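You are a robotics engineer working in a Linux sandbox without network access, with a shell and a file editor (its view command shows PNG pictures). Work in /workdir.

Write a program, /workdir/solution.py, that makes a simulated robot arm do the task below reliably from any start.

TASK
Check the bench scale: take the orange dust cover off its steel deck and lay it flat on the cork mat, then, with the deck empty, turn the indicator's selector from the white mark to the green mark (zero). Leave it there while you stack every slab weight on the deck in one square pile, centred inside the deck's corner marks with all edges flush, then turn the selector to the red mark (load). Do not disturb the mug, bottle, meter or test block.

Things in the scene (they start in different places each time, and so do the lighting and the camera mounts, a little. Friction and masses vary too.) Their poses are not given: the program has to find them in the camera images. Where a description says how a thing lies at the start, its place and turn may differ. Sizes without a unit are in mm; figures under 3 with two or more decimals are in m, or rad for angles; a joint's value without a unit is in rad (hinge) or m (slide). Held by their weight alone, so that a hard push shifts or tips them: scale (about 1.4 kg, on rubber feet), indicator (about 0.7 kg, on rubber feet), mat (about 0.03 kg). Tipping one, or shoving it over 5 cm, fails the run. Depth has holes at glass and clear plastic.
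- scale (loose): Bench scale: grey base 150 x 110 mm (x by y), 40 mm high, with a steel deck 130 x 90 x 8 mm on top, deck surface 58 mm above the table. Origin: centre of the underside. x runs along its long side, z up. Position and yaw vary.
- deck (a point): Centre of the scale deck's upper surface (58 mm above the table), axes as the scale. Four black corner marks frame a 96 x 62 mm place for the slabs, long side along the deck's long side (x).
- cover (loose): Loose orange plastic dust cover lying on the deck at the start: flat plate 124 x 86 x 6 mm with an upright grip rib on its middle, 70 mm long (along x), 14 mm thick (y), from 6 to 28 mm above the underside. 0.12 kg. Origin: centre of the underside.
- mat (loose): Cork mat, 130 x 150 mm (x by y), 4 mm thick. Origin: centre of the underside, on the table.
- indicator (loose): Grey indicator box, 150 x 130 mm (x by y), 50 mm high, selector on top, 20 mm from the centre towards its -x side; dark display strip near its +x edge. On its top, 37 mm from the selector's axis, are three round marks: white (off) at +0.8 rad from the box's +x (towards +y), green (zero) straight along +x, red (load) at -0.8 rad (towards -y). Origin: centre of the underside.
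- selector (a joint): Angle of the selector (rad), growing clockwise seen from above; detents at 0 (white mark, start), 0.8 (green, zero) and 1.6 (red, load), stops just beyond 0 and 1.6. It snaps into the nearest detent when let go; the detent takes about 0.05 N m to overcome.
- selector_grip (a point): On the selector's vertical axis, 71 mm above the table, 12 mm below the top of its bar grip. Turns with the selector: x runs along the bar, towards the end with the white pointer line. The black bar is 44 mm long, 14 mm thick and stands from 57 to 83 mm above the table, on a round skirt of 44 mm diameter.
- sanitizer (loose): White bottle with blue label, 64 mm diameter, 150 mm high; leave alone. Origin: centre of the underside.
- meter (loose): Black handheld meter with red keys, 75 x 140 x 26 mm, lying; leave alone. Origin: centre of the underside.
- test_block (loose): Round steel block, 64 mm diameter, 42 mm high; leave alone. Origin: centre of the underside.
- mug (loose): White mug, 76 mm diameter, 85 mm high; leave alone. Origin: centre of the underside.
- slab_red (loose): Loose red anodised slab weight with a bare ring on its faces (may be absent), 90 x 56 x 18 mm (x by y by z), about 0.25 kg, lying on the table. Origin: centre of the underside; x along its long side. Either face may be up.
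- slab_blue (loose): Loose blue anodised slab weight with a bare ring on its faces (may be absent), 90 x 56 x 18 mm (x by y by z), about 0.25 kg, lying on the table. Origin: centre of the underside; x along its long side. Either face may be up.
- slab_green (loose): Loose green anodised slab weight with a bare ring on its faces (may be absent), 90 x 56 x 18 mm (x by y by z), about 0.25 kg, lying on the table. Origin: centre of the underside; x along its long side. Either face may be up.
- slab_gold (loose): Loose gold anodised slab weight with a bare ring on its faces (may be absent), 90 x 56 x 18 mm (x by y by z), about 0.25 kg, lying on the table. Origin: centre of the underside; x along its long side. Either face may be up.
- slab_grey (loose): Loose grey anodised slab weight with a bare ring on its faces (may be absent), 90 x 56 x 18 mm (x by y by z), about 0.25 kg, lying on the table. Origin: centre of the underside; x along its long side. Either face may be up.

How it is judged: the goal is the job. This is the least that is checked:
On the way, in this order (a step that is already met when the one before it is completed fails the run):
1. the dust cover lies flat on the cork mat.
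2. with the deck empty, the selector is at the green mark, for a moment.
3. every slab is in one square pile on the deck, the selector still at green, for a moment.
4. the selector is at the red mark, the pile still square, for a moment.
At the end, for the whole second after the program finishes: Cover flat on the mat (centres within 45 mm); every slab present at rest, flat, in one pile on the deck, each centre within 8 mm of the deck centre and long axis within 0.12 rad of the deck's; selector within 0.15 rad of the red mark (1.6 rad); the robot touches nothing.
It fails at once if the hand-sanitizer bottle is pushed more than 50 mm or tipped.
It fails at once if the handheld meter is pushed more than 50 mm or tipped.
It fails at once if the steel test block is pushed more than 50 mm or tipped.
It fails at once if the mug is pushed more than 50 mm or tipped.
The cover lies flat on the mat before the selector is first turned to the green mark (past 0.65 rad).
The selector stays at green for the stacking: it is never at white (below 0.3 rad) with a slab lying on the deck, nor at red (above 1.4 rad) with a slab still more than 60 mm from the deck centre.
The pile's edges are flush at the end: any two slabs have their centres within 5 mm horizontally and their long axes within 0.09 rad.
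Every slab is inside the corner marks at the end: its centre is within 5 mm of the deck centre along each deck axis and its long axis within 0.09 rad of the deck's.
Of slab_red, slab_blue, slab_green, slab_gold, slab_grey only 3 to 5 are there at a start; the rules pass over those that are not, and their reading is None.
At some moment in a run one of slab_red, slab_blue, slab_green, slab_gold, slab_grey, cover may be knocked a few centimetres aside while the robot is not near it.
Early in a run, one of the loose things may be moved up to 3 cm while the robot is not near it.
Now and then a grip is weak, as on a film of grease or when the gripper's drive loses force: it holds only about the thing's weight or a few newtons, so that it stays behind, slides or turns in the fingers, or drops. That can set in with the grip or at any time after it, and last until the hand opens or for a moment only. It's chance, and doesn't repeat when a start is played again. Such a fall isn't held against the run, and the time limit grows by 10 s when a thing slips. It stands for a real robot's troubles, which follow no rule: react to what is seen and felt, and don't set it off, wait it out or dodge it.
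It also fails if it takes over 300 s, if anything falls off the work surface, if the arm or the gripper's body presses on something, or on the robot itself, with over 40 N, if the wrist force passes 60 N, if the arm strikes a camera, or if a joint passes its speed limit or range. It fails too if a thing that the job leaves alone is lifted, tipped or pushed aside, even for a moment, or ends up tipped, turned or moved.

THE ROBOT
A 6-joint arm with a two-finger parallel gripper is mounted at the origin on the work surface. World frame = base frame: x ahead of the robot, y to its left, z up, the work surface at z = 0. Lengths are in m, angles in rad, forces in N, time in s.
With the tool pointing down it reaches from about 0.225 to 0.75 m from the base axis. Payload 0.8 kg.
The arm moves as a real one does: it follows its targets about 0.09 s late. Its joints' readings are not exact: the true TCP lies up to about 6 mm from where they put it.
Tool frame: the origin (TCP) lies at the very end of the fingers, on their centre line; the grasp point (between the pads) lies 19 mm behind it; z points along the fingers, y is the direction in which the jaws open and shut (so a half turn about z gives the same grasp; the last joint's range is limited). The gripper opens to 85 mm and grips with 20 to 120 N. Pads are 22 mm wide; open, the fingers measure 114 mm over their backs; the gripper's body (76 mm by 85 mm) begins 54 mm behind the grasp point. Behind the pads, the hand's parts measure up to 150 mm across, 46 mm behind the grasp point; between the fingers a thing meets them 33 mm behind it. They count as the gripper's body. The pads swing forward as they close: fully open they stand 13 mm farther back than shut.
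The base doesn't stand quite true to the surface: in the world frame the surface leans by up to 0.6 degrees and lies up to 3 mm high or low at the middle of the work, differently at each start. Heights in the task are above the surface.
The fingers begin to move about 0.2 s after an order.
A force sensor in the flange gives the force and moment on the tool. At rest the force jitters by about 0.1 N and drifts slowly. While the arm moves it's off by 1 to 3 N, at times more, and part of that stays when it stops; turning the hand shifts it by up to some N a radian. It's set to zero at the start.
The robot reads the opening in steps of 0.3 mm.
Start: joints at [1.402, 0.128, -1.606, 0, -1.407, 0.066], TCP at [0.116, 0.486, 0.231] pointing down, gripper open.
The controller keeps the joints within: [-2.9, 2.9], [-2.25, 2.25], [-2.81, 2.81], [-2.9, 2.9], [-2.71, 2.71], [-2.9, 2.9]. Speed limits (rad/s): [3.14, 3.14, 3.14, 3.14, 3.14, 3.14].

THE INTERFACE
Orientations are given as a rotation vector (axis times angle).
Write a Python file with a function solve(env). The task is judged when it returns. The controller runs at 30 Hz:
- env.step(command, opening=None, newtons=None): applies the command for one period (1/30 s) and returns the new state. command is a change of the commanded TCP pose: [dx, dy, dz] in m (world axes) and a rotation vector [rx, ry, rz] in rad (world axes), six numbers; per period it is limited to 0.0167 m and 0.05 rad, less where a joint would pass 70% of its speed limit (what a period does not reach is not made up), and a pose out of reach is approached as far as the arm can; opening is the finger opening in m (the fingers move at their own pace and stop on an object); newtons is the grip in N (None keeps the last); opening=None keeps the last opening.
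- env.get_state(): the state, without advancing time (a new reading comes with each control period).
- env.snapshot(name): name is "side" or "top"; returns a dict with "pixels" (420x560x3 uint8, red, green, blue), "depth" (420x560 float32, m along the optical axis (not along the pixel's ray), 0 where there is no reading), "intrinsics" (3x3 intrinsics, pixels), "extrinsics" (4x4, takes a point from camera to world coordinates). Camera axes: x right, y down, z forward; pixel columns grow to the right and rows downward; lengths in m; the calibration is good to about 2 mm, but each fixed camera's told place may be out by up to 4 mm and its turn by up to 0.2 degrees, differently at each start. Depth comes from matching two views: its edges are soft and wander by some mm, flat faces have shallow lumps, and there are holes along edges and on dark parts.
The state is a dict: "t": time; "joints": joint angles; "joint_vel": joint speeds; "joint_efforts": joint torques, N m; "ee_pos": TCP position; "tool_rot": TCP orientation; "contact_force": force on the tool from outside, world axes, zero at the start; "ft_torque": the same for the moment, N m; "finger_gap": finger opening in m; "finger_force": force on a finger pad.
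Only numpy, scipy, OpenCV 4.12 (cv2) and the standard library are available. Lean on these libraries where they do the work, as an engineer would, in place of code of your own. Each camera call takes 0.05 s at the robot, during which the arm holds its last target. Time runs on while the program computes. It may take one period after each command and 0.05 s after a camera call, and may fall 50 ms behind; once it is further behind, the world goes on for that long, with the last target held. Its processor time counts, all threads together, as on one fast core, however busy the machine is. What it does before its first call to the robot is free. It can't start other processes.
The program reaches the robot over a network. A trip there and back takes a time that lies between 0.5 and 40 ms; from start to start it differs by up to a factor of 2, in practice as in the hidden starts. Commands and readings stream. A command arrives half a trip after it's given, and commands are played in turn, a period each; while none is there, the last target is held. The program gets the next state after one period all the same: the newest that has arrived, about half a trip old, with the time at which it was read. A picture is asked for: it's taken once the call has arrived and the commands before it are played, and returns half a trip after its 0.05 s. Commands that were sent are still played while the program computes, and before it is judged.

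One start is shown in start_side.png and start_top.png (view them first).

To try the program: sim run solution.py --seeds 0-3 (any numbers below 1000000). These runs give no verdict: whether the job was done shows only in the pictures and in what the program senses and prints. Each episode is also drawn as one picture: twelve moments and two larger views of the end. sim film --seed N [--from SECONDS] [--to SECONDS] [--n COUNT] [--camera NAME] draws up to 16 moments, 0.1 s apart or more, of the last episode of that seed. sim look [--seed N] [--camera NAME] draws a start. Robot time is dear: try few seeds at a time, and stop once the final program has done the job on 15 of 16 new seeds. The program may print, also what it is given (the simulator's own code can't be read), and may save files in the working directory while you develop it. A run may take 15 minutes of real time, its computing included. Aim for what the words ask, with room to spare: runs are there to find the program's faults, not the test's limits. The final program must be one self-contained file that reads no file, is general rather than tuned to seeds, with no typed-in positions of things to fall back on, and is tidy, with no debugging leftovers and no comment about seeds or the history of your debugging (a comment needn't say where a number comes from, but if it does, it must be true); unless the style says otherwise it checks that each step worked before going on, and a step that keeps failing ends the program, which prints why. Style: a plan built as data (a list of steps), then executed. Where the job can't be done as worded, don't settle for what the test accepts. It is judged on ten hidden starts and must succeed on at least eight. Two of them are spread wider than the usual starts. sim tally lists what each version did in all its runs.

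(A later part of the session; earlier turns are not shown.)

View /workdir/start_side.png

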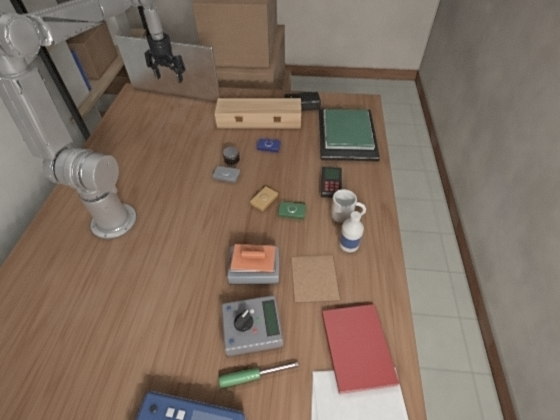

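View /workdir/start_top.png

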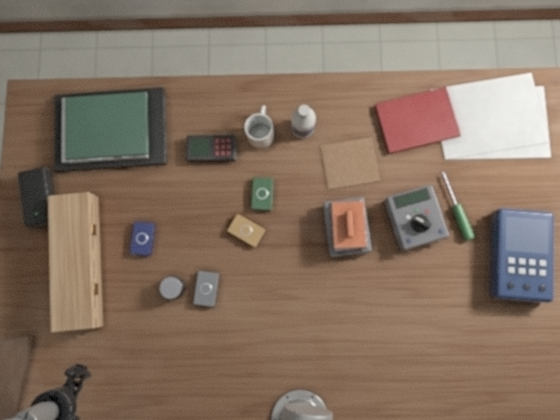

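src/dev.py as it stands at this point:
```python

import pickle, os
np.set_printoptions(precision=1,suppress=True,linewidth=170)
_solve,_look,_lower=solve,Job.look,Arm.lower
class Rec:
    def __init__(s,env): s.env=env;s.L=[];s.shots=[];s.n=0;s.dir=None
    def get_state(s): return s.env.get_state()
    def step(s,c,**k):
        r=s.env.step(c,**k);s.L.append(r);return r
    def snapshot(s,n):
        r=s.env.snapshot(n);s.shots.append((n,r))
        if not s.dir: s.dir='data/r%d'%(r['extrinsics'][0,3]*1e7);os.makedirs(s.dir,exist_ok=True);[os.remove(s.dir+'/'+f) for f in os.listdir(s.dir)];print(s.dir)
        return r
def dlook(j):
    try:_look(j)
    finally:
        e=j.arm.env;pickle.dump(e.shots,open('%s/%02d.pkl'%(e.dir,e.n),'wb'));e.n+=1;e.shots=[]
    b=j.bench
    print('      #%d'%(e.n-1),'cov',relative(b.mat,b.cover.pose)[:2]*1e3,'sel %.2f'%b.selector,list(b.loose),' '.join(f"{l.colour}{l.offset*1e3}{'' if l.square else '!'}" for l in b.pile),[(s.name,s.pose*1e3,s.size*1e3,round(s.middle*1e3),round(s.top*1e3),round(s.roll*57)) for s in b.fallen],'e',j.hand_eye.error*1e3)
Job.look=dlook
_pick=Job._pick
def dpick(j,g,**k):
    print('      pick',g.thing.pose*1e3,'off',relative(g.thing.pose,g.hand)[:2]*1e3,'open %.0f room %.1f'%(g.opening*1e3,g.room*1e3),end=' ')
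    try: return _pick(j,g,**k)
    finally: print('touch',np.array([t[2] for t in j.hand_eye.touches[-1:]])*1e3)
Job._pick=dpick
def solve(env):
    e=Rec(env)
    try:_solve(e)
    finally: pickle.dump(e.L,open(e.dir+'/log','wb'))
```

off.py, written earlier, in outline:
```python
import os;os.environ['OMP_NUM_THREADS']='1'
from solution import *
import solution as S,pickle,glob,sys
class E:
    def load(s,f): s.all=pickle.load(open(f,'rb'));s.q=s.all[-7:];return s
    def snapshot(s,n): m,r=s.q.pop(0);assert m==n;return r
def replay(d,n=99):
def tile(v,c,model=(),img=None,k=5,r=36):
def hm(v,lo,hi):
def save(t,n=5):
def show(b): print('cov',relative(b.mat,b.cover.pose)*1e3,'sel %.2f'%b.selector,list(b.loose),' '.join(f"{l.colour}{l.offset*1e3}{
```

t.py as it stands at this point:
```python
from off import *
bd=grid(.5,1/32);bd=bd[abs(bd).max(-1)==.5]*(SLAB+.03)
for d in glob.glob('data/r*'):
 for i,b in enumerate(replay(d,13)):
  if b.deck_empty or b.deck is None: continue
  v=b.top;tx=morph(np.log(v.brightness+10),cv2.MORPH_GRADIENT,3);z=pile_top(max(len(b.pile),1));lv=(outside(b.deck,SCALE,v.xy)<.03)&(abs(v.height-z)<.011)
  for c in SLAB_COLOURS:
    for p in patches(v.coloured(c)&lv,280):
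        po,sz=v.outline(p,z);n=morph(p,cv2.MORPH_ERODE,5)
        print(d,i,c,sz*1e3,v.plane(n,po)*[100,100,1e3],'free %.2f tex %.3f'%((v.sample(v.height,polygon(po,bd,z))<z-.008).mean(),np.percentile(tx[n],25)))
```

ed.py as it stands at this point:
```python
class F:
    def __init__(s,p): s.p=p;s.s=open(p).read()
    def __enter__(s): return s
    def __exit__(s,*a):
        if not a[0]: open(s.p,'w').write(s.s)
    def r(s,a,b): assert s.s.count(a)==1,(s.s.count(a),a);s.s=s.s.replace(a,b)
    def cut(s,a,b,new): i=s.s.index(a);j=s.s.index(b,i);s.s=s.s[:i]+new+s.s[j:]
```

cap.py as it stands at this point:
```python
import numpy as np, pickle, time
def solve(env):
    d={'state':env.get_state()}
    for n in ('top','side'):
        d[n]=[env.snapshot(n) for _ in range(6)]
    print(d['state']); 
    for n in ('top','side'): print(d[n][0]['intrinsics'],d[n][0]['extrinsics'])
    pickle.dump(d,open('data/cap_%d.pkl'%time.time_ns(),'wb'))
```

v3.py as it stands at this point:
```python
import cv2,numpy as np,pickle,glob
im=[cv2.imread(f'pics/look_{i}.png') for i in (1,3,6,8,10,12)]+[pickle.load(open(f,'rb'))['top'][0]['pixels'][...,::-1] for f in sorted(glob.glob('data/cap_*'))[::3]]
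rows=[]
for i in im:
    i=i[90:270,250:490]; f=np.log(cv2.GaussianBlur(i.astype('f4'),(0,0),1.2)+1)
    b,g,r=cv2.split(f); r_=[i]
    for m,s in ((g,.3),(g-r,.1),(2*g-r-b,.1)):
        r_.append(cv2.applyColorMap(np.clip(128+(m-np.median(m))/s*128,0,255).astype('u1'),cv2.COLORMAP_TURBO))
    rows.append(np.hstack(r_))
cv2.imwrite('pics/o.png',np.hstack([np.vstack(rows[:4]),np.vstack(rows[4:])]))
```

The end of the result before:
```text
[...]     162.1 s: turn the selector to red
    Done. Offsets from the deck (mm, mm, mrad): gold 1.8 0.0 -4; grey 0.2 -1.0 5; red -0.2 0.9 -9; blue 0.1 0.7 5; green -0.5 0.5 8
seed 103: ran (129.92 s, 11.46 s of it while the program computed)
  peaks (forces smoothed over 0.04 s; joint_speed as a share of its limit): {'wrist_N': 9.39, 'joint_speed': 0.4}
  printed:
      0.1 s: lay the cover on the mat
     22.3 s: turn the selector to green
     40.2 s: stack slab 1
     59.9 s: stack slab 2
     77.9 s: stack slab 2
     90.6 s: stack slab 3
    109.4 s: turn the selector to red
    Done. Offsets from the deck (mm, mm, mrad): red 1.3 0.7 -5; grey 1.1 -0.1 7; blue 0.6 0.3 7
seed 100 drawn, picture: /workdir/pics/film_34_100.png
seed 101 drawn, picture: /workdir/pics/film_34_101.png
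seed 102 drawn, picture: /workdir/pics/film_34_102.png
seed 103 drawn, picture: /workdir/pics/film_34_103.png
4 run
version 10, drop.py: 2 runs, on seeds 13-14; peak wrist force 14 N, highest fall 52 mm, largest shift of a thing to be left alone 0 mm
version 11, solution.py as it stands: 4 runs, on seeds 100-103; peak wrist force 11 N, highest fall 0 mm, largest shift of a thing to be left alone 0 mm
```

```bash
cd /workdir; sim run dev.py --seeds 100 | grep -v '#\|pick'; cat > t.py <<'E'
from off import *
for d in glob.glob('data/r*'):
  F=sorted(glob.glob(d+'/*.pkl'))
  for i,b in enumerate(replay(d,len(F)-1)):
    e=E().load(F[i+1]);e.q=e.all[:-7]
    while e.q:
      for n,bf in(('top',b.top),('side',b.side)):
        now=View(e,n,2,bf)
        for nm,p,s in(('scale',b.scale,SCALE),('cover',b.cover.pose,COVER)):
            reg=now.valid&(outside(p,s,bf.xy)<.01)&bf.raised
            a=morph(reg&(now.height<bf.height-.011),cv2.MORPH_OPEN,4).sum()
            c=morph(reg&(now.height<bf.height-.009-.3*morph(bf.height,cv2.MORPH_GRADIENT,7)),cv2.MORPH_OPEN,4).sum()
            if a or c: print(d,i,len(b.pile),n,nm,a,c)
E
python3 t.py
```

```text
seed 100: ran (202.77 s, 18.82 s of it while the program computed)
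  peaks (forces smoothed over 0.04 s; joint_speed as a share of its limit): {'wrist_N': 10.67, 'joint_speed': 0.46}
  printed:
    data/r3372676
      0.1 s: lay the cover on the mat
     20.8 s: lay the cover on the mat
     40.6 s: turn the selector to green
     60.2 s: stack slab 1
     79.8 s: stack slab 1
     92.2 s: stack slab 2
    110.9 s: stack slab 3
    131.4 s: stack slab 3
    143.6 s: stack slab 4
      grey: dragging it clear
    157.3 s: stack slab 4
    180.4 s: turn the selector to red
    Done. Offsets from the deck (mm, mm, mrad): blue 0.6 1.1 1; gold 0.5 0.7 11; green 0.2 -0.1 -2; grey 0.2 -0.8 11
seed 100 drawn, picture: /workdir/pics/film_35_100.png
1 run
data/r3372676 5 1 top scale 36 0
data/r3271589 3 0 top cover 150 91
data/r3271589 3 0 side cover 120 24
data/r3271589 3 0 top cover 127 24
Traceback (most recent call last):
  File "/workdir/t.py", line 8, in <module>
    now=View(e,n,2,bf)
  File "/workdir/solution.py", line 123, in __init__
    shots = [env.snapshot(name) for _ in range(frames)]
             ~~~~~~~~~~~~^^^^^^
  File "/workdir/off.py", line 7, in snapshot
    def snapshot(s,n): m,r=s.q.pop(0);assert m==n;return r
                           ~~~~~~~^^^
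IndexError: pop from empty list
```

```bash
cd /workdir; sed -i 's/^        now=View/        if not e.q: break\n        now=View/' t.py; python3 t.py
```

```text
data/r3372676 5 1 top scale 36 0
data/r3271589 3 0 top cover 150 91
data/r3271589 3 0 side cover 120 24
data/r3271589 3 0 top cover 127 24
```

```bash
cd /workdir; python3 - <<'E'
from ed import F
with F('src/b.py') as f:
    f.r("            vacated = (now.valid & (now.height < before.height - 0.011)","            noise = 0.009 + 0.3 * morph(before.height, cv2.MORPH_GRADIENT, 7)   # edges wander\n            vacated = (now.valid & (now.height < before.height - noise)")
    f.r("4).sum() > 30","4).sum() > 20")
with F('src/a.py') as f:
    f.r("# slope of a slab's 56 mm edges","# sideways lean")
E
sh mk; sim run solution.py --seeds 200-207; sim tally | tail -1
```

```text
seed 200: ran (169.52 s, 15.0 s of it while the program computed)
  peaks (forces smoothed over 0.04 s; joint_speed as a share of its limit): {'wrist_N': 8.68, 'joint_speed': 0.44}
  printed:
      0.1 s: lay the cover on the mat
     21.9 s: turn the selector to green
     40.6 s: stack slab 1
     60.6 s: stack slab 1
      red: may have shifted in the fingers
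     74.0 s: stack slab 2
     93.0 s: stack slab 2
    106.0 s: stack slab 3
    126.3 s: stack slab 4
    147.8 s: turn the selector to red
    Done. Offsets from the deck (mm, mm, mrad): red 0.4 -0.8 -3; grey 0.5 -0.5 3; green 1.3 0.6 16; gold -0.6 0.5 1
seed 201: ran (26.3 s, 1.27 s of it while the program computed)
  peaks (forces smoothed over 0.04 s; joint_speed as a share of its limit): {'wrist_N': 4.76, 'joint_speed': 0.46}
  printed:
      0.1 s: lay the cover on the mat
    Stopped: cannot find the cover.
seed 202: ran (125.01 s, 10.11 s of it while the program computed)
  peaks (forces smoothed over 0.04 s; joint_speed as a share of its limit): {'wrist_N': 7.96, 'joint_speed': 0.48}
  printed:
      0.1 s: lay the cover on the mat
     22.4 s: turn the selector to green
     42.3 s: stack slab 1
     62.8 s: stack slab 2
     82.5 s: stack slab 3
    103.7 s: turn the selector to red
    Done. Offsets from the deck (mm, mm, mrad): gold 0.9 -1.4 -2; grey -0.9 0.7 -2; blue 0.5 -0.0 7
seed 203: ran (244.18 s, 26.6 s of it while the program computed)
  peaks (forces smoothed over 0.04 s; joint_speed as a share of its limit): {'wrist_N': 9.61, 'joint_speed': 0.51}
  printed:
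      0.1 s: lay the cover on the mat
     22.1 s: lay the cover on the mat
     41.6 s: turn the selector to green
     60.2 s: stack slab 1
     81.0 s: stack slab 1
     93.2 s: stack slab 1
    105.4 s: stack slab 2
    124.3 s: stack slab 2
    136.7 s: stack slab 3
    157.0 s: stack slab 3
    169.2 s: stack slab 4
    189.8 s: stack slab 4
    201.7 s: stack slab 5
    222.2 s: turn the selector to red
    Done. Offsets from the deck (mm, mm, mrad): blue 0.6 1.3 6; grey 0.6 0.4 -1; green -0.2 0.6 7; gold 0.2 0.0 -0; red -1.6 0.4 6
seed 204: ran (156.42 s, 15.34 s of it while the program computed)
  peaks (forces smoothed over 0.04 s; joint_speed as a share of its limit): {'wrist_N': 7.28, 'joint_speed': 0.52}
  printed:
      0.1 s: lay the cover on the mat
     21.6 s: turn the selector to green
     39.7 s: lay the cover on the mat
     62.2 s: lay the cover on the mat
     84.6 s: lay the cover on the mat
    107.3 s: lay the cover on the mat
    130.1 s: lay the cover on the mat
    Stopped: could not lay the cover on the mat: the result did not pass its check.
seed 205: ran (176.83 s, 17.49 s of it while the program computed)
  peaks (forces smoothed over 0.04 s; joint_speed as a share of its limit): {'wrist_N': 9.37, 'joint_speed': 0.43}
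  printed:
      0.1 s: lay the cover on the mat
     22.1 s: turn the selector to green
     41.0 s: stack slab 1
     60.7 s: stack slab 1
     74.0 s: stack slab 2
     92.5 s: stack slab 3
    113.4 s: stack slab 4
    133.7 s: stack slab 5
    155.3 s: turn the selector to red
    Done. Offsets from the deck (mm, mm, mrad): red 0.5 0.2 2; grey 0.5 -0.3 -6; green -0.6 0.5 2; blue 1.5 -0.2 7; gold -1.7 -0.0 -5
seed 206: ran (189.07 s, 17.4 s of it while the program computed)
  peaks (forces smoothed over 0.04 s; joint_speed as a share of its limit): {'wrist_N': 9.1, 'joint_speed': 0.59}
  printed:
      0.1 s: lay the cover on the mat
     22.2 s: turn the selector to green
     40.8 s: stack slab 1
     61.8 s: stack slab 2
     82.1 s: stack slab 2
     95.4 s: stack slab 3
    115.7 s: stack slab 4
    134.6 s: stack slab 4
    147.4 s: stack slab 5
    167.7 s: turn the selector to red
    Done. Offsets from the deck (mm, mm, mrad): red -0.5 0.3 -3; grey -0.2 -0.1 -4; green 0.4 -0.0 3; gold 0.4 -0.1 -1; blue 1.1 0.1 -6
seed 207: ran (157.58 s, 12.18 s of it while the program computed)
  peaks (forces smoothed over 0.04 s; joint_speed as a share of its limit): {'wrist_N': 8.45, 'joint_speed': 0.4}
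  printed:
      0.1 s: lay the cover on the mat
     20.7 s: turn the selector to green
     40.3 s: stack slab 1
     59.5 s: stack slab 1
     72.3 s: stack slab 2
     90.9 s: stack slab 2
    103.8 s: stack slab 3
    123.4 s: stack slab 3
    135.8 s: turn the selector to red
    Done. Offsets from the deck (mm, mm, mrad): red 0.1 -0.3 -1; grey 0.2 -0.7 -12; green 0.5 -0.2 1
seed 200 drawn, picture: /workdir/pics/film_43_200.png
seed 201 drawn, picture: /workdir/pics/film_43_201.png
seed 202 drawn, picture: /workdir/pics/film_43_202.png
seed 203 drawn, picture: /workdir/pics/film_43_203.png
seed 204 drawn, picture: /workdir/pics/film_43_204.png
seed 205 drawn, picture: /workdir/pics/film_43_205.png
seed 206 drawn, picture: /workdir/pics/film_43_206.png
seed 207 drawn, picture: /workdir/pics/film_43_207.png
8 run
version 13, solution.py as it stands: 8 runs, on seeds 200-207; peak wrist force 10 N, highest fall 0 mm, largest shift of a thing to be left alone 2 mm
```

View /workdir/pics/film_43_201.png

View /workdir/pics/film_43_204.png

```bash
cd /workdir; cat > ends.py <<'E'
import cv2,numpy as np,glob,sys,os
t=[]
for s in sys.argv[1:]:
    im=cv2.imread(max(glob.glob(f'pics/film_*_{s}.png'),key=os.path.getmtime))[675:]
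    a=im[50:370,30:570].copy();b=cv2.resize(im[130:330,810:990],(288,320),interpolation=2);cv2.putText(a,s,(5,20),0,.7,(0,255,255),2);t.append(np.hstack([a,b]))
cv2.imwrite('pics/o.png',np.vstack([np.hstack(t[i:i+2]) for i in range(0,len(t),2)]))
E
python3 ends.py 200 202 203 205 206 207
```

View /workdir/pics/o.png

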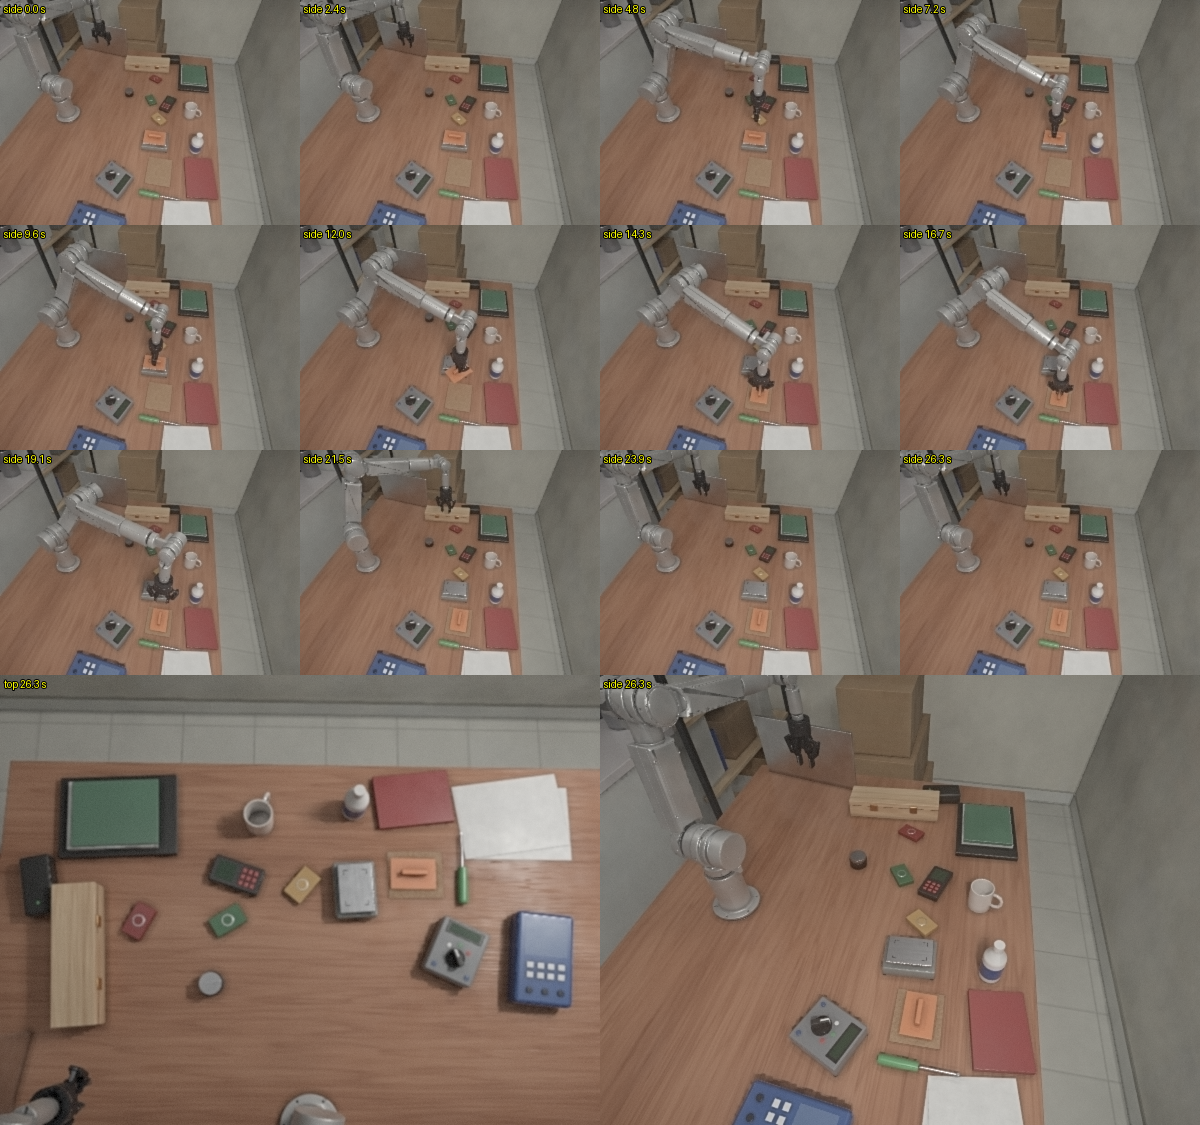

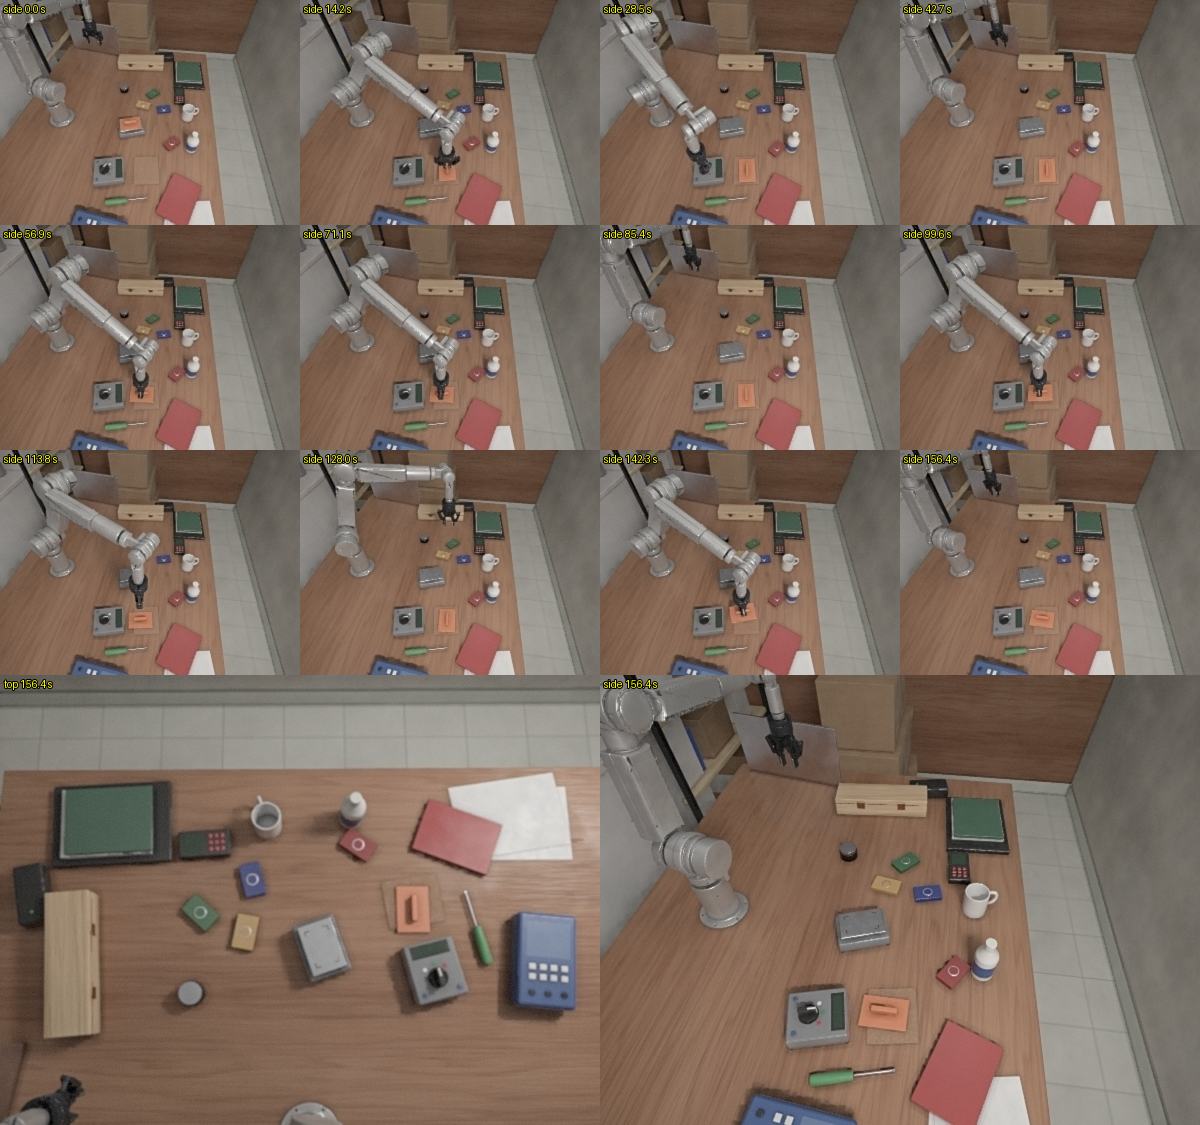

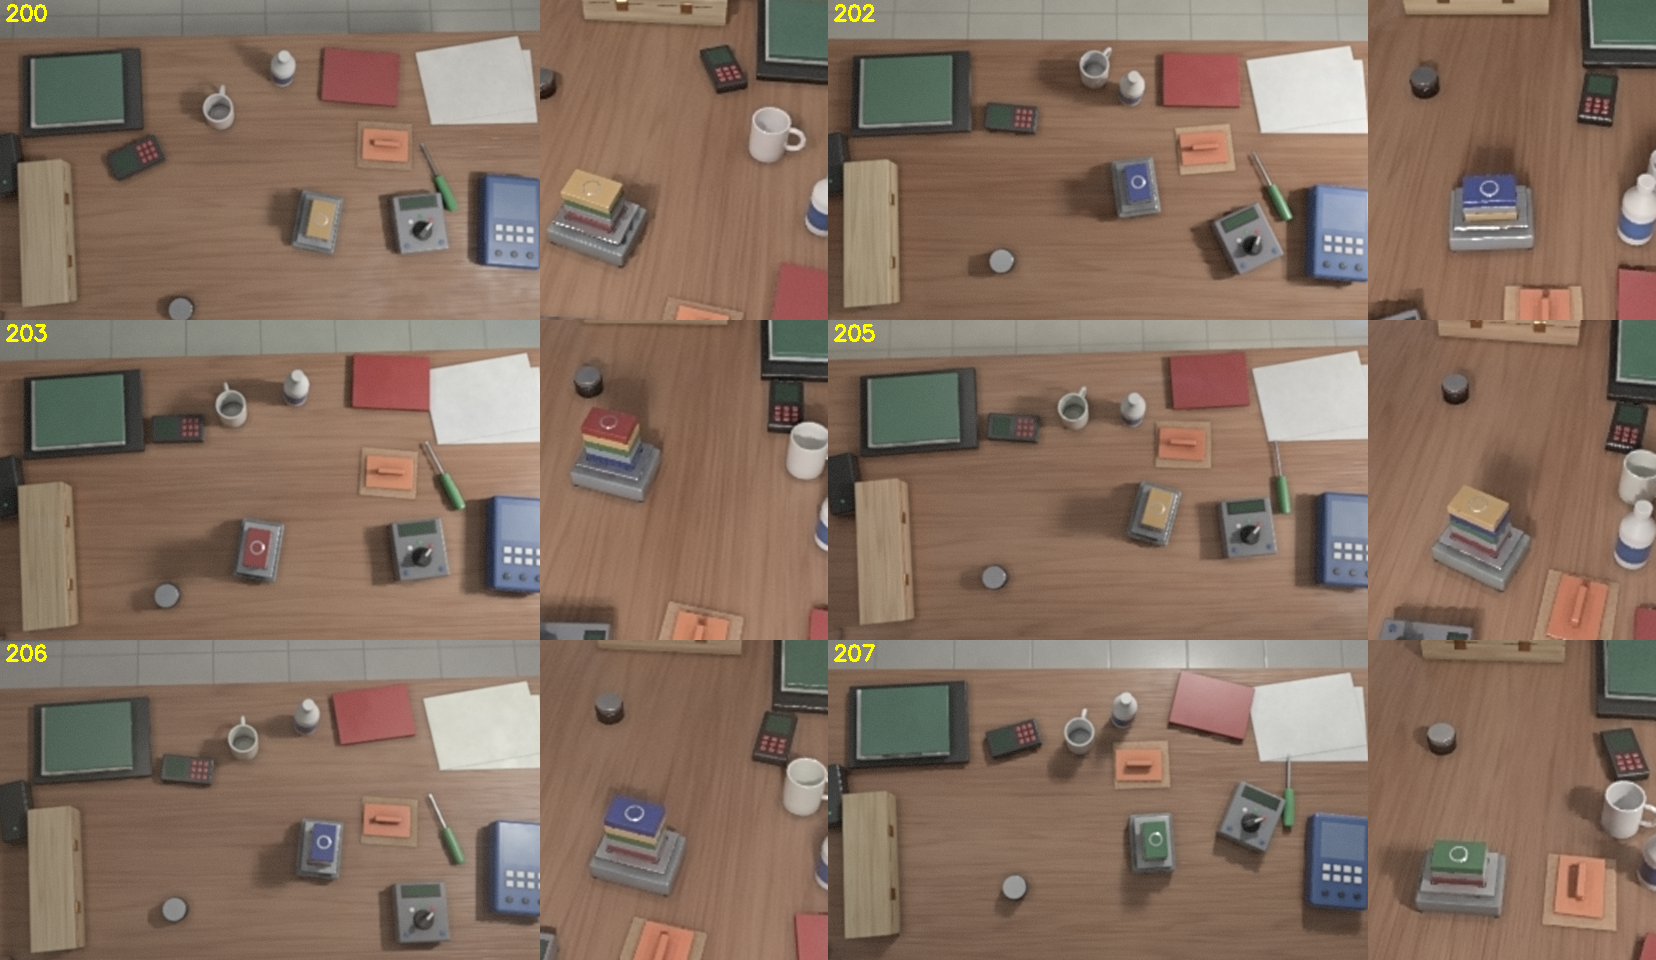

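```bash
cd /workdir; mkdir -p caps; cat > cap.py <<'E'
import pickle
def solve(env):
    s=[(n,env.snapshot(n)) for n in ['top']*4+['side']*3]
    f='caps/%d.pkl'%(s[0][1]['extrinsics'][0,3]*1e7);print(f);pickle.dump(s,open(f,'wb'))
E
sim run cap.py --seeds 300-359 | grep -c caps; (cat dev.py; echo '_bp=build_plan
def build_plan(j):
    p=_bp(j)[:1];p[0].tries=1;return p') > x.py; sim run x.py --seeds 201,204 | grep -v pick
cat > t.py <<'E'
from off import *
from multiprocessing import Pool
F=sorted(glob.glob('caps/*'))+glob.glob('data/r*/00.pkl')
def run(f):
    b=Bench(E().load(f))
    try: b.look();m=[polygon(b.mat,corners(MAT+.02),.004)];msg='sel %.2f %s %s'%(b.selector,b.cover.flat,len(b.loose));m+=[polygon(s.pose,corners(SLAB+.02),.018) for s in b.loose.values()]+[polygon(b.indicator,corners(INDICATOR),.05),polygon(b.cover.pose,corners(COVER),.064)]
    except Exception as e: m=[];msg=repr(e)
    im=b.top.rgb[...,::-1].astype('u1').copy()
    for p in m: cv2.polylines(im,[b.top.project(p).round().astype('i4')],True,(0,255,255))
    im=im[90:330,90:490].copy();cv2.putText(im,f[5:13]+msg,(3,235),0,.45,(255,255,255));return im
t=Pool(4).map(run,F);save(t[:35]);os.rename('pics/o.png','pics/o1.png');save(t[35:])
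E
python3 t.py
```

View /workdir/pics/o1.png

View /workdir/pics/o.png

```text
60
seed 201: ran (26.27 s, 1.23 s of it while the program computed)
  peaks (forces smoothed over 0.04 s; joint_speed as a share of its limit): {'wrist_N': 4.76, 'joint_speed': 0.46}
  printed:
    data/r3170999
          #0 cov [-169.7  -51.1] sel 0.18 ['red', 'gold', 'green']  [] e [0. 0. 0. 0. 0. 0.]
      0.1 s: lay the cover on the mat
    Stopped: cannot find the cover.
seed 204: ran (25.3 s, 3.25 s of it while the program computed)
  peaks (forces smoothed over 0.04 s; joint_speed as a share of its limit): {'wrist_N': 7.28, 'joint_speed': 0.52}
  printed:
    data/r3058434
          #0 cov [-264.1  -81.9] sel 0.02 ['red', 'gold', 'green', 'blue']  [] e [0. 0. 0. 0. 0. 0.]
      0.1 s: lay the cover on the mat
          #1 cov [28.5 -3.7] sel 0.02 ['red', 'gold', 'green', 'blue']  [] e [-2.9 -2.3 -0.7 -0.4  1.   0.6]
    Stopped: could not lay the cover on the mat: the result did not pass its check.
seed 201 drawn, picture: /workdir/pics/film_105_201.png
seed 204 drawn, picture: /workdir/pics/film_105_204.png
2 run
```

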